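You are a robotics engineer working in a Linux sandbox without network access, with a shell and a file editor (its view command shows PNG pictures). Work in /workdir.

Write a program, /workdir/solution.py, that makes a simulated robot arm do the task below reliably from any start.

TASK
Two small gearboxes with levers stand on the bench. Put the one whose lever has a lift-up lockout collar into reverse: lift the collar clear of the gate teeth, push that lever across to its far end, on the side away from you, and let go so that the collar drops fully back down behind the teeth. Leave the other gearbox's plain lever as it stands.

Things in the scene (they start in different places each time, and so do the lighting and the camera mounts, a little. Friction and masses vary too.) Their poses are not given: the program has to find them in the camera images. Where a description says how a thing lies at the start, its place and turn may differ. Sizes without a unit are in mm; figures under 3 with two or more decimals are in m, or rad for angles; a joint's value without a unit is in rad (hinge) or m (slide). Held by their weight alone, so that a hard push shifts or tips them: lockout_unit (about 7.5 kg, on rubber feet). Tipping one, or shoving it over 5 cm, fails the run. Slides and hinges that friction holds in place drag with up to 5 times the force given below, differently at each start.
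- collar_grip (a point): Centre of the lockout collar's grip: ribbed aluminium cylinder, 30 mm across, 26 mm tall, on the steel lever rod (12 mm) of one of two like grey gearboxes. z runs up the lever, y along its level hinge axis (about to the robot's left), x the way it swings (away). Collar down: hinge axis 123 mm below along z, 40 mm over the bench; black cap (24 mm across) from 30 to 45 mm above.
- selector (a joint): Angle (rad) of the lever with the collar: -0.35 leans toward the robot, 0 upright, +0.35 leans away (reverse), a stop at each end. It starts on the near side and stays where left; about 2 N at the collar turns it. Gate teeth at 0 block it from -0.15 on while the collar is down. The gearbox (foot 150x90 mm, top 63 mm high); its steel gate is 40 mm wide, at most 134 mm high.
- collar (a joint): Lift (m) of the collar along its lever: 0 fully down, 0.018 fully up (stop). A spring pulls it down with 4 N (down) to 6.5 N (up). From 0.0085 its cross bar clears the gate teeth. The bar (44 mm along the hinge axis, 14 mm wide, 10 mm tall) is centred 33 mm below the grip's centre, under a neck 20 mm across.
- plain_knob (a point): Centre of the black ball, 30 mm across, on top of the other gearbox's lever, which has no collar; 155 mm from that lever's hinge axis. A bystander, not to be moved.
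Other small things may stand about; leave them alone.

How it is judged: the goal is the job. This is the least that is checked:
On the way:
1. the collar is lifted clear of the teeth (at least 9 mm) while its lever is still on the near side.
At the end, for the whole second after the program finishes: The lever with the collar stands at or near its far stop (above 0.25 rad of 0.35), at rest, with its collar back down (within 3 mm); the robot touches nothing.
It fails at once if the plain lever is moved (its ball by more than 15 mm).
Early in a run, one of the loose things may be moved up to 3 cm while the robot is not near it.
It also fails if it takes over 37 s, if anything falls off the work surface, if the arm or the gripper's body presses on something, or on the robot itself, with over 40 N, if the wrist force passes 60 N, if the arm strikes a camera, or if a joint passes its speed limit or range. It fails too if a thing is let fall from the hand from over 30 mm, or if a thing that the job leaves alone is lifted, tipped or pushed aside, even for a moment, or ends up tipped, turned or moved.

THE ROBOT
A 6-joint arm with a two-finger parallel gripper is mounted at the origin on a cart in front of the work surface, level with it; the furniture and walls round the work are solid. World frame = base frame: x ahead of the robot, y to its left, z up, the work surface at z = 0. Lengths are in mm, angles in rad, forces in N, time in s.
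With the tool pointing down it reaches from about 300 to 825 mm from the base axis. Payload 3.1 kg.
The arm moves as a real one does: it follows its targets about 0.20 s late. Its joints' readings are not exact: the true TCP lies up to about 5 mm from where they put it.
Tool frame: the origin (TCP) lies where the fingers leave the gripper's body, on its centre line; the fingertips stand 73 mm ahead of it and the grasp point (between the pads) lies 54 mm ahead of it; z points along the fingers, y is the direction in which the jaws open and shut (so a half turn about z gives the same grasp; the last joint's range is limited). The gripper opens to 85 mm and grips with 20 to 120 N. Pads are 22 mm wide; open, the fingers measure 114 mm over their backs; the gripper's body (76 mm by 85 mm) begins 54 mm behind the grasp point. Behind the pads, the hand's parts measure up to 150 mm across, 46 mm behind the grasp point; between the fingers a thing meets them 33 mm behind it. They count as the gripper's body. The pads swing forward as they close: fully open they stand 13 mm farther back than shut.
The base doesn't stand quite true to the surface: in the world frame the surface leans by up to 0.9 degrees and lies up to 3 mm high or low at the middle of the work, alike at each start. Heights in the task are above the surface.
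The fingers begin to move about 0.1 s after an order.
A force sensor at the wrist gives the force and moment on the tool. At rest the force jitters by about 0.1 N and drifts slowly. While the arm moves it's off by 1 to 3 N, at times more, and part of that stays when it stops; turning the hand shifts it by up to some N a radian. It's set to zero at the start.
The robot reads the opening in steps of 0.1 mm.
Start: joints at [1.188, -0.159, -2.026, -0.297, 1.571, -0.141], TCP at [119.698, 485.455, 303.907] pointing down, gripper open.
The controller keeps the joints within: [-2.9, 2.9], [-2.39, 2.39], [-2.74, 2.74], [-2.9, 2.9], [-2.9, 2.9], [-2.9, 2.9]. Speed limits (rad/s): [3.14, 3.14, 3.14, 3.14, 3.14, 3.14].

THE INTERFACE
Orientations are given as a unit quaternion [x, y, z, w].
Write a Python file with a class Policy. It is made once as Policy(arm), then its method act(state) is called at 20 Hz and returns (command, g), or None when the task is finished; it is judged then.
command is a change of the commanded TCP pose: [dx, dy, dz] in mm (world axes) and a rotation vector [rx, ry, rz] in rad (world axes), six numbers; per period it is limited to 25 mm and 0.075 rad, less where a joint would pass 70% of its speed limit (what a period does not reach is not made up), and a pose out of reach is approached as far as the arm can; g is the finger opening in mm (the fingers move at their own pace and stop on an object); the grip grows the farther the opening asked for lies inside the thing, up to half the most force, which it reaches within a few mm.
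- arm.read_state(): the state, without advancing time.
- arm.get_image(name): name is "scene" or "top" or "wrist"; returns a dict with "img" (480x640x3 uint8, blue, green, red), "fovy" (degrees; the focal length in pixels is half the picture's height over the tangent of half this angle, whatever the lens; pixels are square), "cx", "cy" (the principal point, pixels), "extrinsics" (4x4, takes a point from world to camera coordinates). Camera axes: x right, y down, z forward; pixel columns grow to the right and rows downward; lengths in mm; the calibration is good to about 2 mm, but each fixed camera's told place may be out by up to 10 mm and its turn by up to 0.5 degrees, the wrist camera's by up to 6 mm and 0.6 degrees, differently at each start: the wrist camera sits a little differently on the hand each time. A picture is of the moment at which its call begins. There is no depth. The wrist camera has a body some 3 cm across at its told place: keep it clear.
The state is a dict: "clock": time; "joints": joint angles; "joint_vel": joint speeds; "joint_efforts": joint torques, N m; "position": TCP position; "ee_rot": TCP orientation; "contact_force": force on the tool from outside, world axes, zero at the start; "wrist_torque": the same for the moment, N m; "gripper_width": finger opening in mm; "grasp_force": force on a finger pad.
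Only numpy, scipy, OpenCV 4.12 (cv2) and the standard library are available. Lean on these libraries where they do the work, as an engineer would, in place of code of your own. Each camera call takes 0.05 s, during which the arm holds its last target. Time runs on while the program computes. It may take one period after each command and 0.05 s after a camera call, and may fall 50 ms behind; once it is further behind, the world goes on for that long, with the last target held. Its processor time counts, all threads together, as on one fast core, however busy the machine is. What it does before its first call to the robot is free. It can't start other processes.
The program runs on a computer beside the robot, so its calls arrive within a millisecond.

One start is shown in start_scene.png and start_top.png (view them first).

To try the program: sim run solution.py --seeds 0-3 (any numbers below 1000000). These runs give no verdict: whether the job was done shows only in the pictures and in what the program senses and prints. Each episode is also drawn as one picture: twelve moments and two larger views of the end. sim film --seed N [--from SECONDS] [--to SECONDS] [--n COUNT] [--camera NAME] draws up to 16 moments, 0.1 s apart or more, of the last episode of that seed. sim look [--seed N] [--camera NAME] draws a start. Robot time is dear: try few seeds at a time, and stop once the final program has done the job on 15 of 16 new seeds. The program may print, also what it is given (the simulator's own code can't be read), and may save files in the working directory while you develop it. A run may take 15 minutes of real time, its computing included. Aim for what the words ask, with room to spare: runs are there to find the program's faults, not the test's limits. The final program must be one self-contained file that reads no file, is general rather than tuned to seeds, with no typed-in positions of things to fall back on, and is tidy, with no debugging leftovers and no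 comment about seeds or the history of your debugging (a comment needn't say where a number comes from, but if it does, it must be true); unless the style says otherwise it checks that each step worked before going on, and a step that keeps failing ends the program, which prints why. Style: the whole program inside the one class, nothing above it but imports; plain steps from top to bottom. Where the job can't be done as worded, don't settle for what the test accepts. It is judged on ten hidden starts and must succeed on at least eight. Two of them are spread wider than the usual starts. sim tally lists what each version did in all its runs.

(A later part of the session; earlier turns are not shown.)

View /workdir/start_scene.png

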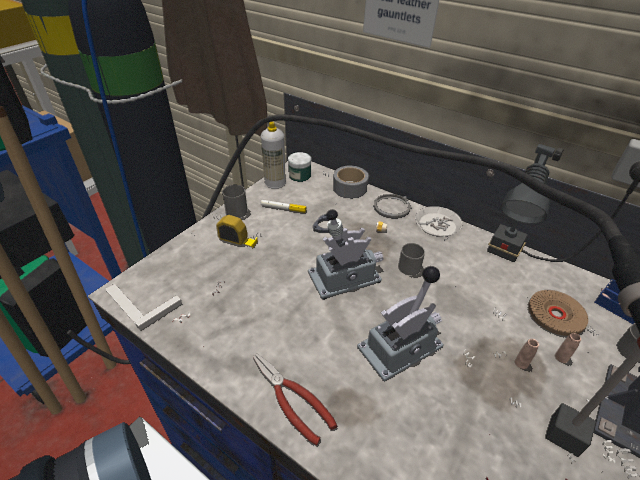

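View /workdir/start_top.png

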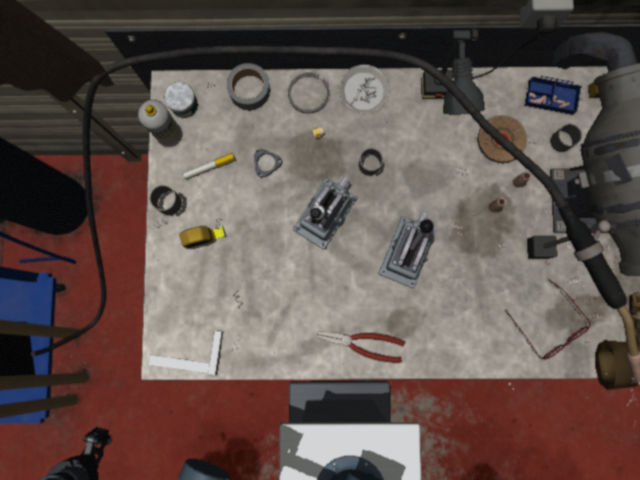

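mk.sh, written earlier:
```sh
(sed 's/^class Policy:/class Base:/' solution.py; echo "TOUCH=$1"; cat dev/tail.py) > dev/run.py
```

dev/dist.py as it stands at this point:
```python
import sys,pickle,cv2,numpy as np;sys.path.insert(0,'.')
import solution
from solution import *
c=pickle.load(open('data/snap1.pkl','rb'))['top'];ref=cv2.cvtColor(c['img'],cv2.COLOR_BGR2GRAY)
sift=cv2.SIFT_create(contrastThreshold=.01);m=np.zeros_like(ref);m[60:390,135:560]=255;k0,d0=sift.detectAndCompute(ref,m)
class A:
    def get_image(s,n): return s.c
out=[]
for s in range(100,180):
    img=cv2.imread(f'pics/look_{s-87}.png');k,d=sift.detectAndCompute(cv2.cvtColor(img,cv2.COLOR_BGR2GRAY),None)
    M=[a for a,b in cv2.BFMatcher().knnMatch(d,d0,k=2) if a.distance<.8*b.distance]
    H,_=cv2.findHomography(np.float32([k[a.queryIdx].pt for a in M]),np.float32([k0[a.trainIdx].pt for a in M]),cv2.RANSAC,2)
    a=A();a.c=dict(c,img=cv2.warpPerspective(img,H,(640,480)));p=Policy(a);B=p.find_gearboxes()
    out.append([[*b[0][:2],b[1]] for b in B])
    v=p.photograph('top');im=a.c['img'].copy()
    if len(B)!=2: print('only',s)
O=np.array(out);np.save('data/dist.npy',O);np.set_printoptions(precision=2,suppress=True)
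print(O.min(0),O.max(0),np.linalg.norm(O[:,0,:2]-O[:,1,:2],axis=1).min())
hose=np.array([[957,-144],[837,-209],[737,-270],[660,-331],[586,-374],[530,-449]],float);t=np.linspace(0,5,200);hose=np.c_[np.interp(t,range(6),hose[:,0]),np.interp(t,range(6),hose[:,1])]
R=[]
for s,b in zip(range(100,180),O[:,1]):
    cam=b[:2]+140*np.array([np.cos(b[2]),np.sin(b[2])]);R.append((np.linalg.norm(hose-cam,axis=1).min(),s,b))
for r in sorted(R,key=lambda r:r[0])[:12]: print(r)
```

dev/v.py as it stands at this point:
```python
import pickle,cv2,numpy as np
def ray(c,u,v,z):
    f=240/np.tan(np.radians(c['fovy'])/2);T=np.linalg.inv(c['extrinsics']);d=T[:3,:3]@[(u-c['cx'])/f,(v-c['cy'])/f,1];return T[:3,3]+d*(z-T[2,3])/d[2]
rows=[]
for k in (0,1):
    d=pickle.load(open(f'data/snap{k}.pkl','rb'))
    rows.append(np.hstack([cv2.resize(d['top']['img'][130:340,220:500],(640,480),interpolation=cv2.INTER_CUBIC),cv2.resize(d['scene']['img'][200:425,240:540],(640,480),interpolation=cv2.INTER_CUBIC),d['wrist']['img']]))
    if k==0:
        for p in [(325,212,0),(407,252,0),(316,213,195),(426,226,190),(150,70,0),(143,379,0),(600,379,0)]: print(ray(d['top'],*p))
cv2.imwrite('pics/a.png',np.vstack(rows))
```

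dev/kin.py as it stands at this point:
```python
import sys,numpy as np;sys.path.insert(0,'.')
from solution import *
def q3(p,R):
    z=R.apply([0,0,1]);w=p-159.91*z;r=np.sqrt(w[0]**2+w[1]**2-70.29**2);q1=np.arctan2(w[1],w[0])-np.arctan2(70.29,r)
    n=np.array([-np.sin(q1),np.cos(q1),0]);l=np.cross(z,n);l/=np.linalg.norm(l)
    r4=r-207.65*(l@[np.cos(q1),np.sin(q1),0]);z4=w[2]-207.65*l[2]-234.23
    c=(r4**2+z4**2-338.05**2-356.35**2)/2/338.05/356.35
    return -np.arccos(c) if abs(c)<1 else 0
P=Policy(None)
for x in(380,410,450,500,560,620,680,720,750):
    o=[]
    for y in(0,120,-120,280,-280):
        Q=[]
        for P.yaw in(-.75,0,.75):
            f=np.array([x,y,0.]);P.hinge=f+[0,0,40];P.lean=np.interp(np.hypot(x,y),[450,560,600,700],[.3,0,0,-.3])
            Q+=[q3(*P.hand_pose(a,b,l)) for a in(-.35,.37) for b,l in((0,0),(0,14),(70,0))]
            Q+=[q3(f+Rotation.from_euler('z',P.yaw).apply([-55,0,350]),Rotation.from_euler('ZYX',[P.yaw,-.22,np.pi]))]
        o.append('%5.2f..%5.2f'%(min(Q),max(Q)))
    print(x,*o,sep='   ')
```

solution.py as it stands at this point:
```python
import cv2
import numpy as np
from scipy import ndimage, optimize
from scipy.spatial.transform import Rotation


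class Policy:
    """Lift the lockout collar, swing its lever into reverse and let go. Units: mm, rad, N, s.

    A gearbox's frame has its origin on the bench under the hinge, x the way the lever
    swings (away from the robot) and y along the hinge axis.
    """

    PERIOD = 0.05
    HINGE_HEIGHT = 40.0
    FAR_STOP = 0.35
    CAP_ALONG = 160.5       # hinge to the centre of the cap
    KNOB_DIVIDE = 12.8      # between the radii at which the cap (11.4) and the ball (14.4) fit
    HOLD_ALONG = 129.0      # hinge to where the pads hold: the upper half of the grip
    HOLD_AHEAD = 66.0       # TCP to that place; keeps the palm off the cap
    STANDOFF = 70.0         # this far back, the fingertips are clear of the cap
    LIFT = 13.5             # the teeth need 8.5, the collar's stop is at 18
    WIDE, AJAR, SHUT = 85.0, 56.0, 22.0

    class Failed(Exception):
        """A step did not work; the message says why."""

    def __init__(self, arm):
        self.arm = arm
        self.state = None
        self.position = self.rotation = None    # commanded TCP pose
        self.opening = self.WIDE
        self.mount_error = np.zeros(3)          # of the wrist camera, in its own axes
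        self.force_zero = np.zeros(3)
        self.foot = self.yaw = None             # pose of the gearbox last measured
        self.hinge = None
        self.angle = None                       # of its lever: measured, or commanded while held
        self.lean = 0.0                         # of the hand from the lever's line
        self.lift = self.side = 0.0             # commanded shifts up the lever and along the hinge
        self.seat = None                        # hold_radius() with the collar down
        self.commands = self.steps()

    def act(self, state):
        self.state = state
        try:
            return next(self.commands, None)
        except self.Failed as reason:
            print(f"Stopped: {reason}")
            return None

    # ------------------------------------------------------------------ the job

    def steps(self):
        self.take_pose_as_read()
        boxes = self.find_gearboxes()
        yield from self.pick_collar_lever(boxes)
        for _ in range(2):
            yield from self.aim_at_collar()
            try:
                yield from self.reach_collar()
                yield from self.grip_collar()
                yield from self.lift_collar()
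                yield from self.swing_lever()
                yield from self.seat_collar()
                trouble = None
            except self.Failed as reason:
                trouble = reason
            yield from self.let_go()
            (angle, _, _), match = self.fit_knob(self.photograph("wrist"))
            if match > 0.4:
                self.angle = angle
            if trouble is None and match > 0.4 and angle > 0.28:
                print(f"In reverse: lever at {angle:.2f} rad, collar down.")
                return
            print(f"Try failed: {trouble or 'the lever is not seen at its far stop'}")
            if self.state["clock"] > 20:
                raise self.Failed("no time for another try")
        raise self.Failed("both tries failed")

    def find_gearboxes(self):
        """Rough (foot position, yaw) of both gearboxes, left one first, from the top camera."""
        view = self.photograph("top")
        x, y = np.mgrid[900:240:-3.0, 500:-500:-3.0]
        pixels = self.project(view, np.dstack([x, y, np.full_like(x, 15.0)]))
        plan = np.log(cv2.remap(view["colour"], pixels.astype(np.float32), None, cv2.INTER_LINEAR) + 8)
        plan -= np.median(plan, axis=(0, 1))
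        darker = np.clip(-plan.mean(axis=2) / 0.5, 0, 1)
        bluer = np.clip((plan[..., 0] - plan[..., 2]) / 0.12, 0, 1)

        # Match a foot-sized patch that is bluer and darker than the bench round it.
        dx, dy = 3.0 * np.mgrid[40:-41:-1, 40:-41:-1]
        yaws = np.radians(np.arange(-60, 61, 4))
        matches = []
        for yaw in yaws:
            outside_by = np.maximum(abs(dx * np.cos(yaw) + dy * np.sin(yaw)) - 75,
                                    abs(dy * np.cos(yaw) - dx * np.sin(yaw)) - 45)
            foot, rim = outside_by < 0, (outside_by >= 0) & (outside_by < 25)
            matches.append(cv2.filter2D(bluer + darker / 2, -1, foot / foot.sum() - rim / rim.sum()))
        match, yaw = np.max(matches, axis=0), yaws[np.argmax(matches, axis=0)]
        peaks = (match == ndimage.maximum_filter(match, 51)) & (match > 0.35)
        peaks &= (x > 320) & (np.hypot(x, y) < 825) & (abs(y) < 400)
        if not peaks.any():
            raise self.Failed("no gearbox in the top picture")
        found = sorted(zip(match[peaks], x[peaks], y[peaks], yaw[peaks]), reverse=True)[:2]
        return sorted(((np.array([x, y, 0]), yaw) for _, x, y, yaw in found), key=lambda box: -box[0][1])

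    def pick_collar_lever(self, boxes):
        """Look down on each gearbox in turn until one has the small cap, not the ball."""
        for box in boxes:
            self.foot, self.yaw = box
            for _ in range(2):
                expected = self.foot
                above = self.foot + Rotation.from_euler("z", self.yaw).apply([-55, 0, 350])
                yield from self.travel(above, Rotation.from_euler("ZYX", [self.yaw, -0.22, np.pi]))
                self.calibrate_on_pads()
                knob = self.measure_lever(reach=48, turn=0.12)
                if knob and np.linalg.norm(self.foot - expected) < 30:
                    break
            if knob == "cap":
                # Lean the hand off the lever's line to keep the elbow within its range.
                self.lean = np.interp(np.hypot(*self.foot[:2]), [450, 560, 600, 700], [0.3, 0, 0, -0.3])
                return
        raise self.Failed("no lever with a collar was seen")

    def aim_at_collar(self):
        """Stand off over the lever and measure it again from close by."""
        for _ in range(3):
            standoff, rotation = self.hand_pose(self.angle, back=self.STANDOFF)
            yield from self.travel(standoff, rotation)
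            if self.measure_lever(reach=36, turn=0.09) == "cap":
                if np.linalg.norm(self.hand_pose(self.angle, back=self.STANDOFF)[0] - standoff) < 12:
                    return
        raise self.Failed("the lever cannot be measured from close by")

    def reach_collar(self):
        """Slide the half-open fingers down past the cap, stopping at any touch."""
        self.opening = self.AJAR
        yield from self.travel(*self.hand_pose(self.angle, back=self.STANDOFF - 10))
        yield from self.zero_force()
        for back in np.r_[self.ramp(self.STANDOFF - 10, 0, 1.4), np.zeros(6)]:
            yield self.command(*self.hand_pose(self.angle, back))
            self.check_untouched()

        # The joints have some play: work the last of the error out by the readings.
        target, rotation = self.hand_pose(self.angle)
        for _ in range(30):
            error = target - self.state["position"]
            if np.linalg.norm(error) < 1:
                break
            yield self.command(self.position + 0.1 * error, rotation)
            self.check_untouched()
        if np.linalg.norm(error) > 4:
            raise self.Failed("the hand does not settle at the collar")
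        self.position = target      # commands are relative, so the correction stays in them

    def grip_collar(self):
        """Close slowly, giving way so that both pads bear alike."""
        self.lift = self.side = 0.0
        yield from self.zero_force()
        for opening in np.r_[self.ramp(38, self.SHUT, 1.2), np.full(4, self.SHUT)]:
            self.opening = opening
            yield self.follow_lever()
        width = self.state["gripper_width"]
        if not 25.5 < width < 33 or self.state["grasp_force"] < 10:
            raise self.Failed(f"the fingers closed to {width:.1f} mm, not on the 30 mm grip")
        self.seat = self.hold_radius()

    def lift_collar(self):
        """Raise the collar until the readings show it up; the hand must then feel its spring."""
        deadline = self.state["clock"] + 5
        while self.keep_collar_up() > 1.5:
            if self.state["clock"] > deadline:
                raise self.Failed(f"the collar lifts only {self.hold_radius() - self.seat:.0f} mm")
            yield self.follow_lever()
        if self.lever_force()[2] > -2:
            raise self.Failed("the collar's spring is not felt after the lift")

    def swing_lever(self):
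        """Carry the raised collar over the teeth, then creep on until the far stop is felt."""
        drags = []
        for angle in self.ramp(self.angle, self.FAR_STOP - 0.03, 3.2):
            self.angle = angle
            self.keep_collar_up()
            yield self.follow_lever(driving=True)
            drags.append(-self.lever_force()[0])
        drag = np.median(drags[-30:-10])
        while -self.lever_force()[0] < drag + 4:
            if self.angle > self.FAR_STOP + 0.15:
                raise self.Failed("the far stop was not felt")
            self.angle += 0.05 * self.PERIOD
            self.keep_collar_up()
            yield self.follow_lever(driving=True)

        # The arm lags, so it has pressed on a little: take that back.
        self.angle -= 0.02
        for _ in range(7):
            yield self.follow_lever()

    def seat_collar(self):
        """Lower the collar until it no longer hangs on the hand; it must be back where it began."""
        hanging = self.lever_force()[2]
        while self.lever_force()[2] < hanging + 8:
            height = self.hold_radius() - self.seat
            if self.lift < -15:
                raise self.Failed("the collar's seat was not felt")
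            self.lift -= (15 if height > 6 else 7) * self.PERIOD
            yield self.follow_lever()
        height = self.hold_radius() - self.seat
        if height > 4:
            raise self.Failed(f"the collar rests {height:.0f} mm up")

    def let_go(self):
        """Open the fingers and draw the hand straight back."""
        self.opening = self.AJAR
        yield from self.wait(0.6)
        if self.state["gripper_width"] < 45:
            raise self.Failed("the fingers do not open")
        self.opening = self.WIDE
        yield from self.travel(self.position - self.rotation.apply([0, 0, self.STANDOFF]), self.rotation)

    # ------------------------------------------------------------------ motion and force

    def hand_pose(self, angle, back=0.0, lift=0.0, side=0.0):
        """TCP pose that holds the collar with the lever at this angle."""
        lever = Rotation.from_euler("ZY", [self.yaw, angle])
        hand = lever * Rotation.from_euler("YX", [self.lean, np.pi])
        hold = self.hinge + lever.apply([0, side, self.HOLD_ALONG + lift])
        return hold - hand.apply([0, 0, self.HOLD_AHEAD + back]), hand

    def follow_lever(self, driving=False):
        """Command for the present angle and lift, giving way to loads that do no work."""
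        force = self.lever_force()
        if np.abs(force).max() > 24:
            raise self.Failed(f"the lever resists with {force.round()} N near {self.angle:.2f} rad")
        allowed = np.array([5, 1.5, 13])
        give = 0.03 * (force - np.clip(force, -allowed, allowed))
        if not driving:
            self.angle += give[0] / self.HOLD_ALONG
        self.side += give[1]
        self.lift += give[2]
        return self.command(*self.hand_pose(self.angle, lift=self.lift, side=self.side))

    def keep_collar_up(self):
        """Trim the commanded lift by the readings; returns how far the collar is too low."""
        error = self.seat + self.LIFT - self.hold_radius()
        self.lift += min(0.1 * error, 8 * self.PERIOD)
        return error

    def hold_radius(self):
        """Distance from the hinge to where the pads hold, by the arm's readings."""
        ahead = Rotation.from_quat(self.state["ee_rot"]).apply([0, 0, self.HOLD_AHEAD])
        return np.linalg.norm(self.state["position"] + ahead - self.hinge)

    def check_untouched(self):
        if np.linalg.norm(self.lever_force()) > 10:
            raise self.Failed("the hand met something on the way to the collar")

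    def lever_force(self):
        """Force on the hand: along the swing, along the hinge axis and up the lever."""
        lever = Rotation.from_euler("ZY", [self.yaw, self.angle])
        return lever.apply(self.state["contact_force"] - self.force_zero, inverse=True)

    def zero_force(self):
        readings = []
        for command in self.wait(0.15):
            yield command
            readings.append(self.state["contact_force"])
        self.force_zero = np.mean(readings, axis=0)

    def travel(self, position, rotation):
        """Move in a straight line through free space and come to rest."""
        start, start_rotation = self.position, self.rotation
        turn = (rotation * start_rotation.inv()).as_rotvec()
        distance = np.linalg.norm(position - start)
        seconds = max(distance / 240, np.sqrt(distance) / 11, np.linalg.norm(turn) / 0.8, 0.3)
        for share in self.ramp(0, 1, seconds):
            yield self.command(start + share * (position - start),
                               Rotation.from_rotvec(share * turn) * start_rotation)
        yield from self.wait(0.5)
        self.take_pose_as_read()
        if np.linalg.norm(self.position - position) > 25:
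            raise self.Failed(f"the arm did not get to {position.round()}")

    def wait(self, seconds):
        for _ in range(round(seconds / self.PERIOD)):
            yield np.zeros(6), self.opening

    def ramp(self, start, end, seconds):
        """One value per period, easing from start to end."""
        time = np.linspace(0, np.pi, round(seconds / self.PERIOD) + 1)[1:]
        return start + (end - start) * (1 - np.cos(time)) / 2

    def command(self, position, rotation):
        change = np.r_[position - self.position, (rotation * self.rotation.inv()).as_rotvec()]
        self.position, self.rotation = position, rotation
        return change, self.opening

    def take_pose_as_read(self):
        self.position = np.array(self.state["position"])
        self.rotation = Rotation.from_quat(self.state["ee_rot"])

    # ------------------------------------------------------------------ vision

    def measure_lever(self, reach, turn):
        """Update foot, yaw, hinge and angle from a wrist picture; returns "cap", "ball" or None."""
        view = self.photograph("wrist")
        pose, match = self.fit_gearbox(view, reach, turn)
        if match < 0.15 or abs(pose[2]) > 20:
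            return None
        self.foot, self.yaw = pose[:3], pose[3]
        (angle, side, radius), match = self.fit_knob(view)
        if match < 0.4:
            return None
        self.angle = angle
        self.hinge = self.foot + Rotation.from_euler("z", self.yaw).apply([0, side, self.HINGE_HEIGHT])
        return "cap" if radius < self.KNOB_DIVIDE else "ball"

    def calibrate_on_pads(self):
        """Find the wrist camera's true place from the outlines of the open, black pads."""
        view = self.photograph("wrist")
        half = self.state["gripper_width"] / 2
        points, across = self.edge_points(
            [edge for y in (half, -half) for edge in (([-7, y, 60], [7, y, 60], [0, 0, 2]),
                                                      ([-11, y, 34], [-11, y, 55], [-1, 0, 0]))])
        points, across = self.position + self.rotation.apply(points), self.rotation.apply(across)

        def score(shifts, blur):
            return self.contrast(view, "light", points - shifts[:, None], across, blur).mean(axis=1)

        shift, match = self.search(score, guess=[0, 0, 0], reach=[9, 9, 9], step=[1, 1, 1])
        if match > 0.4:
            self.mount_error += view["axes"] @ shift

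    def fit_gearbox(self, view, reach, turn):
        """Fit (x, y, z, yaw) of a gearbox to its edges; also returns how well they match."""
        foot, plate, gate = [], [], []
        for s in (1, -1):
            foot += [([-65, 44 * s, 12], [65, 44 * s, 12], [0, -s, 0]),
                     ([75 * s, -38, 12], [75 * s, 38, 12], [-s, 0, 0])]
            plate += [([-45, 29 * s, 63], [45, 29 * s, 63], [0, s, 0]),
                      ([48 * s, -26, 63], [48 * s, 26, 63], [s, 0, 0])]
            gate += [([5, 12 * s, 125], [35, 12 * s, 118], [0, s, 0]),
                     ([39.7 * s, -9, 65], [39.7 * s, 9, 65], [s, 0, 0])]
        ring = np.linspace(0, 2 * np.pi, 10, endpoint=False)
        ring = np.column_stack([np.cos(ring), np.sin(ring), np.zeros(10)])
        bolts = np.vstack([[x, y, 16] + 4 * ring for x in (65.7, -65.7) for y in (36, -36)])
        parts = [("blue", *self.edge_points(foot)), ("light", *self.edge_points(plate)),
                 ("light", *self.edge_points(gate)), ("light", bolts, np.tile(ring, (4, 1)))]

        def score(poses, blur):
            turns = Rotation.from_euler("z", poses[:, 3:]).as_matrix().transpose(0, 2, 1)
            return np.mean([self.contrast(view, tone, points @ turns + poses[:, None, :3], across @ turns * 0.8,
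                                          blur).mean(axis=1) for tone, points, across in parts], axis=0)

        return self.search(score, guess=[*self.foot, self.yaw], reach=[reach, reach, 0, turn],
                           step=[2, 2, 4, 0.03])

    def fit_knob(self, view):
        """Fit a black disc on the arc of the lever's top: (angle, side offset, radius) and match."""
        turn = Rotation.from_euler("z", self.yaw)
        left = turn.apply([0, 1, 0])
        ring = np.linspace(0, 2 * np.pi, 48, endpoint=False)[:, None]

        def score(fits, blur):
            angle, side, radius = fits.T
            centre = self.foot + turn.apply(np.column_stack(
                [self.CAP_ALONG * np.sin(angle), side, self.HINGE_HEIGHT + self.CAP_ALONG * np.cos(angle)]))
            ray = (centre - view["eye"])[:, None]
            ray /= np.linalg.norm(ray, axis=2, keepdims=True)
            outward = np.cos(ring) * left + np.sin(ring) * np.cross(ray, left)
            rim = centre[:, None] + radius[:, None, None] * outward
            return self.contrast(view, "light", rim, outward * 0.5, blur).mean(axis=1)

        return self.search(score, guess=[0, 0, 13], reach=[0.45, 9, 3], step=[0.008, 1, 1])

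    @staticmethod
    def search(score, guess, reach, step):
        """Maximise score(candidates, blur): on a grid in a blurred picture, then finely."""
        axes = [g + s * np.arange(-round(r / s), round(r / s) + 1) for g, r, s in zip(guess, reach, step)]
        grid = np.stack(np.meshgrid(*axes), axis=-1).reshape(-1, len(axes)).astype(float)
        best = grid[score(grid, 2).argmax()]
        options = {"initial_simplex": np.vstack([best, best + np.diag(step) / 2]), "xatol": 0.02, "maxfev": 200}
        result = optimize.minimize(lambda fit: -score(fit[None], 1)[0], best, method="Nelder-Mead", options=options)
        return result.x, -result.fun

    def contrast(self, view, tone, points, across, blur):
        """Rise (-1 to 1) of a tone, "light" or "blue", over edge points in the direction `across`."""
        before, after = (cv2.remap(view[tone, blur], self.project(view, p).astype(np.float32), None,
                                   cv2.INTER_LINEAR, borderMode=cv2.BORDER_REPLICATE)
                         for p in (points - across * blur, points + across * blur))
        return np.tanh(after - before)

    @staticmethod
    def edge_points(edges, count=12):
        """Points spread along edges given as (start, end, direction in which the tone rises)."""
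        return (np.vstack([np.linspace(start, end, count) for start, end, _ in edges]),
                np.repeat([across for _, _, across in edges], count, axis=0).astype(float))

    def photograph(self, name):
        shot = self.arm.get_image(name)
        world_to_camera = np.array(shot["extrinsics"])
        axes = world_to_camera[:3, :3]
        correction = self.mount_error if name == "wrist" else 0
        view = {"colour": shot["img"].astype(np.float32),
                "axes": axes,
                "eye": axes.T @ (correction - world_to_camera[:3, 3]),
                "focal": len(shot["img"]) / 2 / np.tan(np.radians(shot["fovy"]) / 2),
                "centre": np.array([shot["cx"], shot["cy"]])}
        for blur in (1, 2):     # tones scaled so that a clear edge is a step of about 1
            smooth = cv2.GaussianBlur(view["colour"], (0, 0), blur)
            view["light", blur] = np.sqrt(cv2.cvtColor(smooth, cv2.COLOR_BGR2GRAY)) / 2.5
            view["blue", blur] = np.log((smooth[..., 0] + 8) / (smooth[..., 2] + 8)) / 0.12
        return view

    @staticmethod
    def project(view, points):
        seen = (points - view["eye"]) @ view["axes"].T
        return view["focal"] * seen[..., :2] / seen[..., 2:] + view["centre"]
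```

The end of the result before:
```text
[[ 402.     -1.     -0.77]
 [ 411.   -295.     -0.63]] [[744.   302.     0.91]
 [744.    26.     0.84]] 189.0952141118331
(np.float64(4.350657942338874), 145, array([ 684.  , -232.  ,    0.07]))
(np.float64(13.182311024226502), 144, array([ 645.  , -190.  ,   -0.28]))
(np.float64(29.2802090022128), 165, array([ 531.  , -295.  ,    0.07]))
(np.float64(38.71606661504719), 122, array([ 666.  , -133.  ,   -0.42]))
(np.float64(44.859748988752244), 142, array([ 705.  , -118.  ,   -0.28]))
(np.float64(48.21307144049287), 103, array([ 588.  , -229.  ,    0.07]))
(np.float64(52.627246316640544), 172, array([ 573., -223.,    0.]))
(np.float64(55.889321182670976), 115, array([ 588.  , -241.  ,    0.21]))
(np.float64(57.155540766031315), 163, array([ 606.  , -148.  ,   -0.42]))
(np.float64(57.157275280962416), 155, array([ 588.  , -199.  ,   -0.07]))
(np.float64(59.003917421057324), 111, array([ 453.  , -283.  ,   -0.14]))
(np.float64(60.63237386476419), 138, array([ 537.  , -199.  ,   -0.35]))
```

```bash
cd /workdir; python3 -c "
import cv2,numpy as np
I=[]
for s in (145,144,165,122,142,103,172,115,163):
    i=cv2.resize(cv2.imread(f'pics/look_{s-87}.png')[70:330,250:620],None,fx=1.7,fy=1.7,interpolation=cv2.INTER_CUBIC);cv2.putText(i,str(s),(10,40),0,1,(0,255,0),2);I.append(i)
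cv2.imwrite('pics/a.png',np.vstack([np.hstack(I[k:k+3]) for k in (0,3,6)]))"
```

View /workdir/pics/a.png

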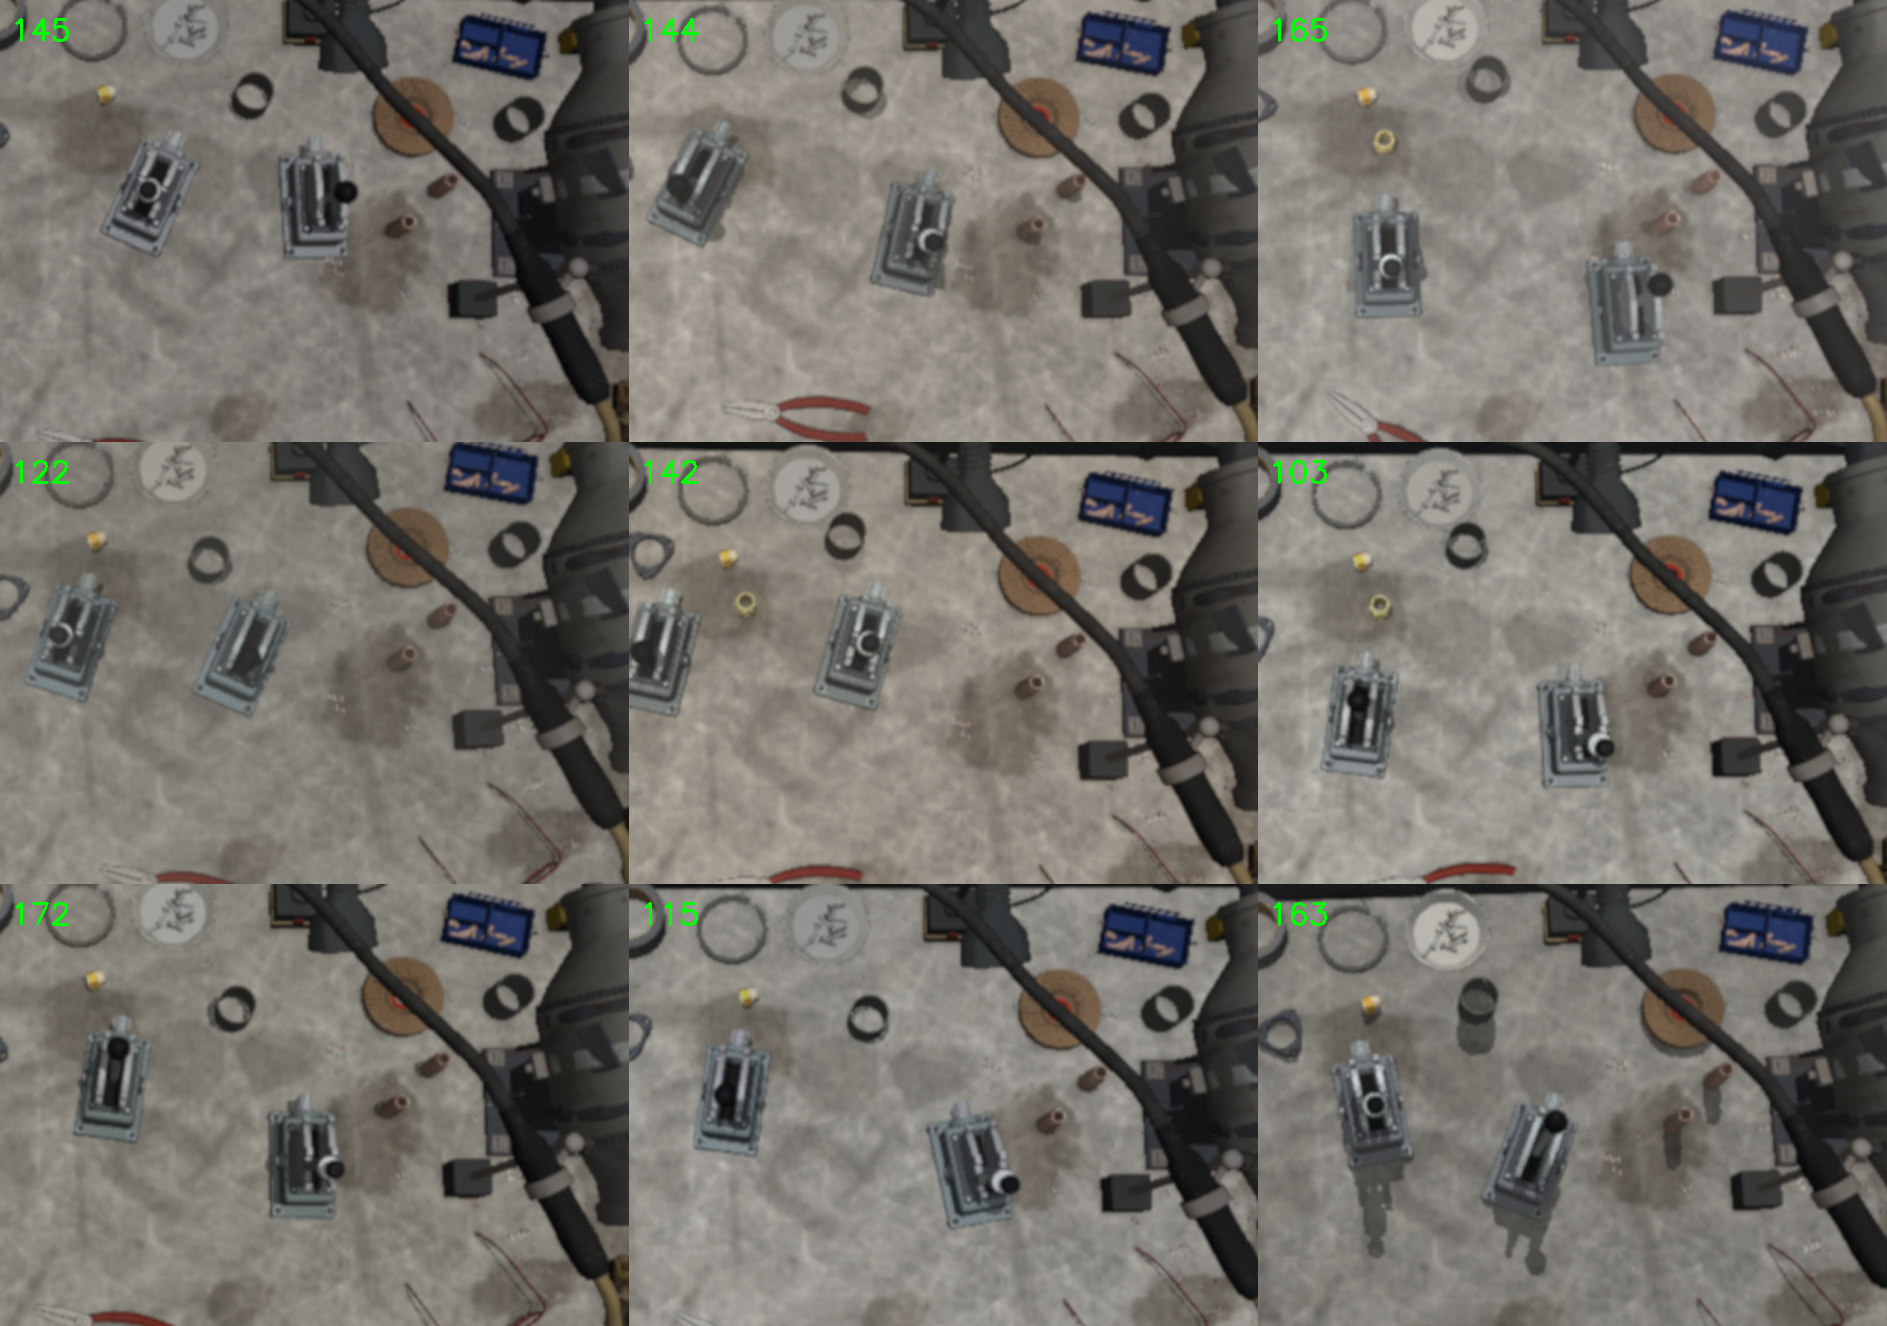

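```bash
cd /workdir; python3 - <<'E'
s=open('solution.py').read()
s=s.replace('[450, 560, 600, 700], [0.3, 0, 0, -0.3]','[450, 630], [0.3, -0.3]').replace("# Lean the hand off the lever's line to keep the elbow within its range.","# Lean the hand outward when near, for the elbow's sake, and back when far, for room.")
open('solution.py','w').write(s)
E
sed -i 's/\[450,560,600,700\],\[.3,0,0,-.3\]/[450,630],[.3,-.3]/' dev/kin.py; python3 dev/kin.py
python3 -c "
import numpy as np
np.set_printoptions(precision=2,suppress=True)
O=np.load('data/dist.npy');r=np.hypot(O[...,0],O[...,1])
for n,k in(('near',r.min(1)),('far',-r.max(1)),('yaw',-abs(O[...,2]).max(1)),('close',np.linalg.norm(O[:,0,:2]-O[:,1,:2],axis=1))):
  for i in np.argsort(k)[:3]: print(n,100+i,O[i].ravel())"
sh dev/mk.sh 0; for s in 144 122; do sim run dev/run.py --seeds $s | grep -v -e '_collar' -e 'end \['; done; ls -t pics | head -3
```

```text
380   -2.62..-1.42   -2.58..-1.37   -2.58..-1.39   -2.48..-1.15   -2.48..-1.14
410   -2.56..-1.30   -2.52..-1.25   -2.51..-1.27   -2.48..-1.18   -2.48..-1.17
450   -2.47..-1.12   -2.47..-1.16   -2.47..-1.17   -2.47..-1.23   -2.47..-1.22
500   -2.49..-1.17   -2.48..-1.20   -2.47..-1.22   -2.45..-1.29   -2.45..-1.29
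560   -2.47..-1.25   -2.46..-1.28   -2.46..-1.29   -2.43..-1.36   -2.41..-1.36
620   -2.46..-1.34   -2.42..-1.36   -2.43..-1.36   -2.26..-1.15   -2.24..-1.15
680   -2.29..-1.13   -2.24..-1.08   -2.25..-1.08   -2.07..-0.84   -2.06..-0.84
720   -2.16..-0.91   -2.11..-0.86   -2.12..-0.86   -1.94..-0.55   -1.94..-0.55
750   -2.06..-0.71   -2.01..-0.64   -2.02..-0.64   -1.84.. 0.00   -1.85.. 0.00
near 178 [ 540.    221.     -0.21  411.   -109.      0.07]
near 129 [414.   137.     0.21 576.   -97.     0.63]
near 152 [402.   212.     0.28 579.   -49.     0.56]
far 174 [ 738.    137.      0.14  603.   -160.     -0.21]
far 134 [ 744.     20.     -0.35  567.   -163.     -0.28]
far 140 [624.   254.     0.21 744.    -7.     0.21]
yaw 169 [483.   260.     0.91 687.   -34.     0.49]
yaw 170 [483.   302.     0.14 555.    26.     0.84]
yaw 100 [579.   245.     0.14 690.    -7.     0.77]
close 156 [ 507.      8.      0.14  513.   -181.     -0.35]
close 164 [582.   107.    -0.49 546.   -97.    -0.63]
close 166 [681.   200.    -0.42 669.   -22.    -0.42]
seed 144: ran (23.77 s, 1.48 s of it while the program computed)
  peaks (forces smoothed over 0.04 s; joint_speed as a share of its limit): {'wrist_N': 16.75, 'joint_speed': 0.46}
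  printed:
      fit [-3.58  0.46  4.17] 0.84
      fit [719.07 112.49  -6.74  -0.48] 0.33
      fit [-0.28  2.09 14.46] 0.69
      fit [0.16 0.05 0.32] 0.92
      fit [ 641.07 -188.81   -2.29   -0.26] 0.33
      fit [-0.24  1.75 11.73] 0.80
      fit [ 640.41 -188.14   -1.27   -0.26] 0.39
      fit [-0.24  1.44 11.54] 0.79
    swing_lever [14.24 -0.24 -0.23 13.41 12.74 -0.87 -1.78 -5.15 -6.13 27.56 59.34]
    let_go [20.49  0.34  0.35 -3.68  0.37 -1.62 -3.8   1.4   0.95 27.56 60.64]
      fit [ 0.34  1.92 11.54] 0.80
    In reverse: lever at 0.34 rad, collar down.
    LIFT min 10.0 max 17.9 maxF [15.78  5.15  8.05]
    q [-0.44  0.05 -2.22 -1.49  1.43 -0.21] [ 0.14  0.57 -1.27 -0.15  1.66  0.62]
    640_-188
seed 144 drawn, picture: /workdir/pics/film_28_144.png
1 run
seed 122: ran (20.86 s, 0.91 s of it while the program computed)
  peaks (forces smoothed over 0.04 s; joint_speed as a share of its limit): {'wrist_N': 13.07, 'joint_speed': 0.36}
  printed:
      fit [0.76 0.93 1.69] 0.91
      fit [686.41 107.11  -6.12  -0.34] 0.47
      fit [-0.21  1.3  11.48] 0.89
      fit [686.27 106.9   -6.    -0.34] 0.53
      fit [-0.21  1.13 11.57] 0.80
    swing_lever [11.41 -0.21 -0.2  13.2  12.87 -0.07  0.44  2.34 -6.09 27.56 59.4 ]
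    let_go [17.56  0.32  0.35 -3.44  0.84 -0.2  -6.27 -1.2   2.85 27.56 61.2 ]
      fit [ 0.34  1.74 11.45] 0.94
    In reverse: lever at 0.34 rad, collar down.
    LIFT min 10.1 max 18.3 maxF [12.16  4.36  7.76]
    q [ 0.02  0.16 -2.01 -1.32  1.32  0.37] [ 0.18  0.62 -1.22 -0.18  1.59  0.47]
    686_106
seed 122 drawn, picture: /workdir/pics/film_29_122.png
1 run
film_29_122.png
film_28_144.png
a.png
```

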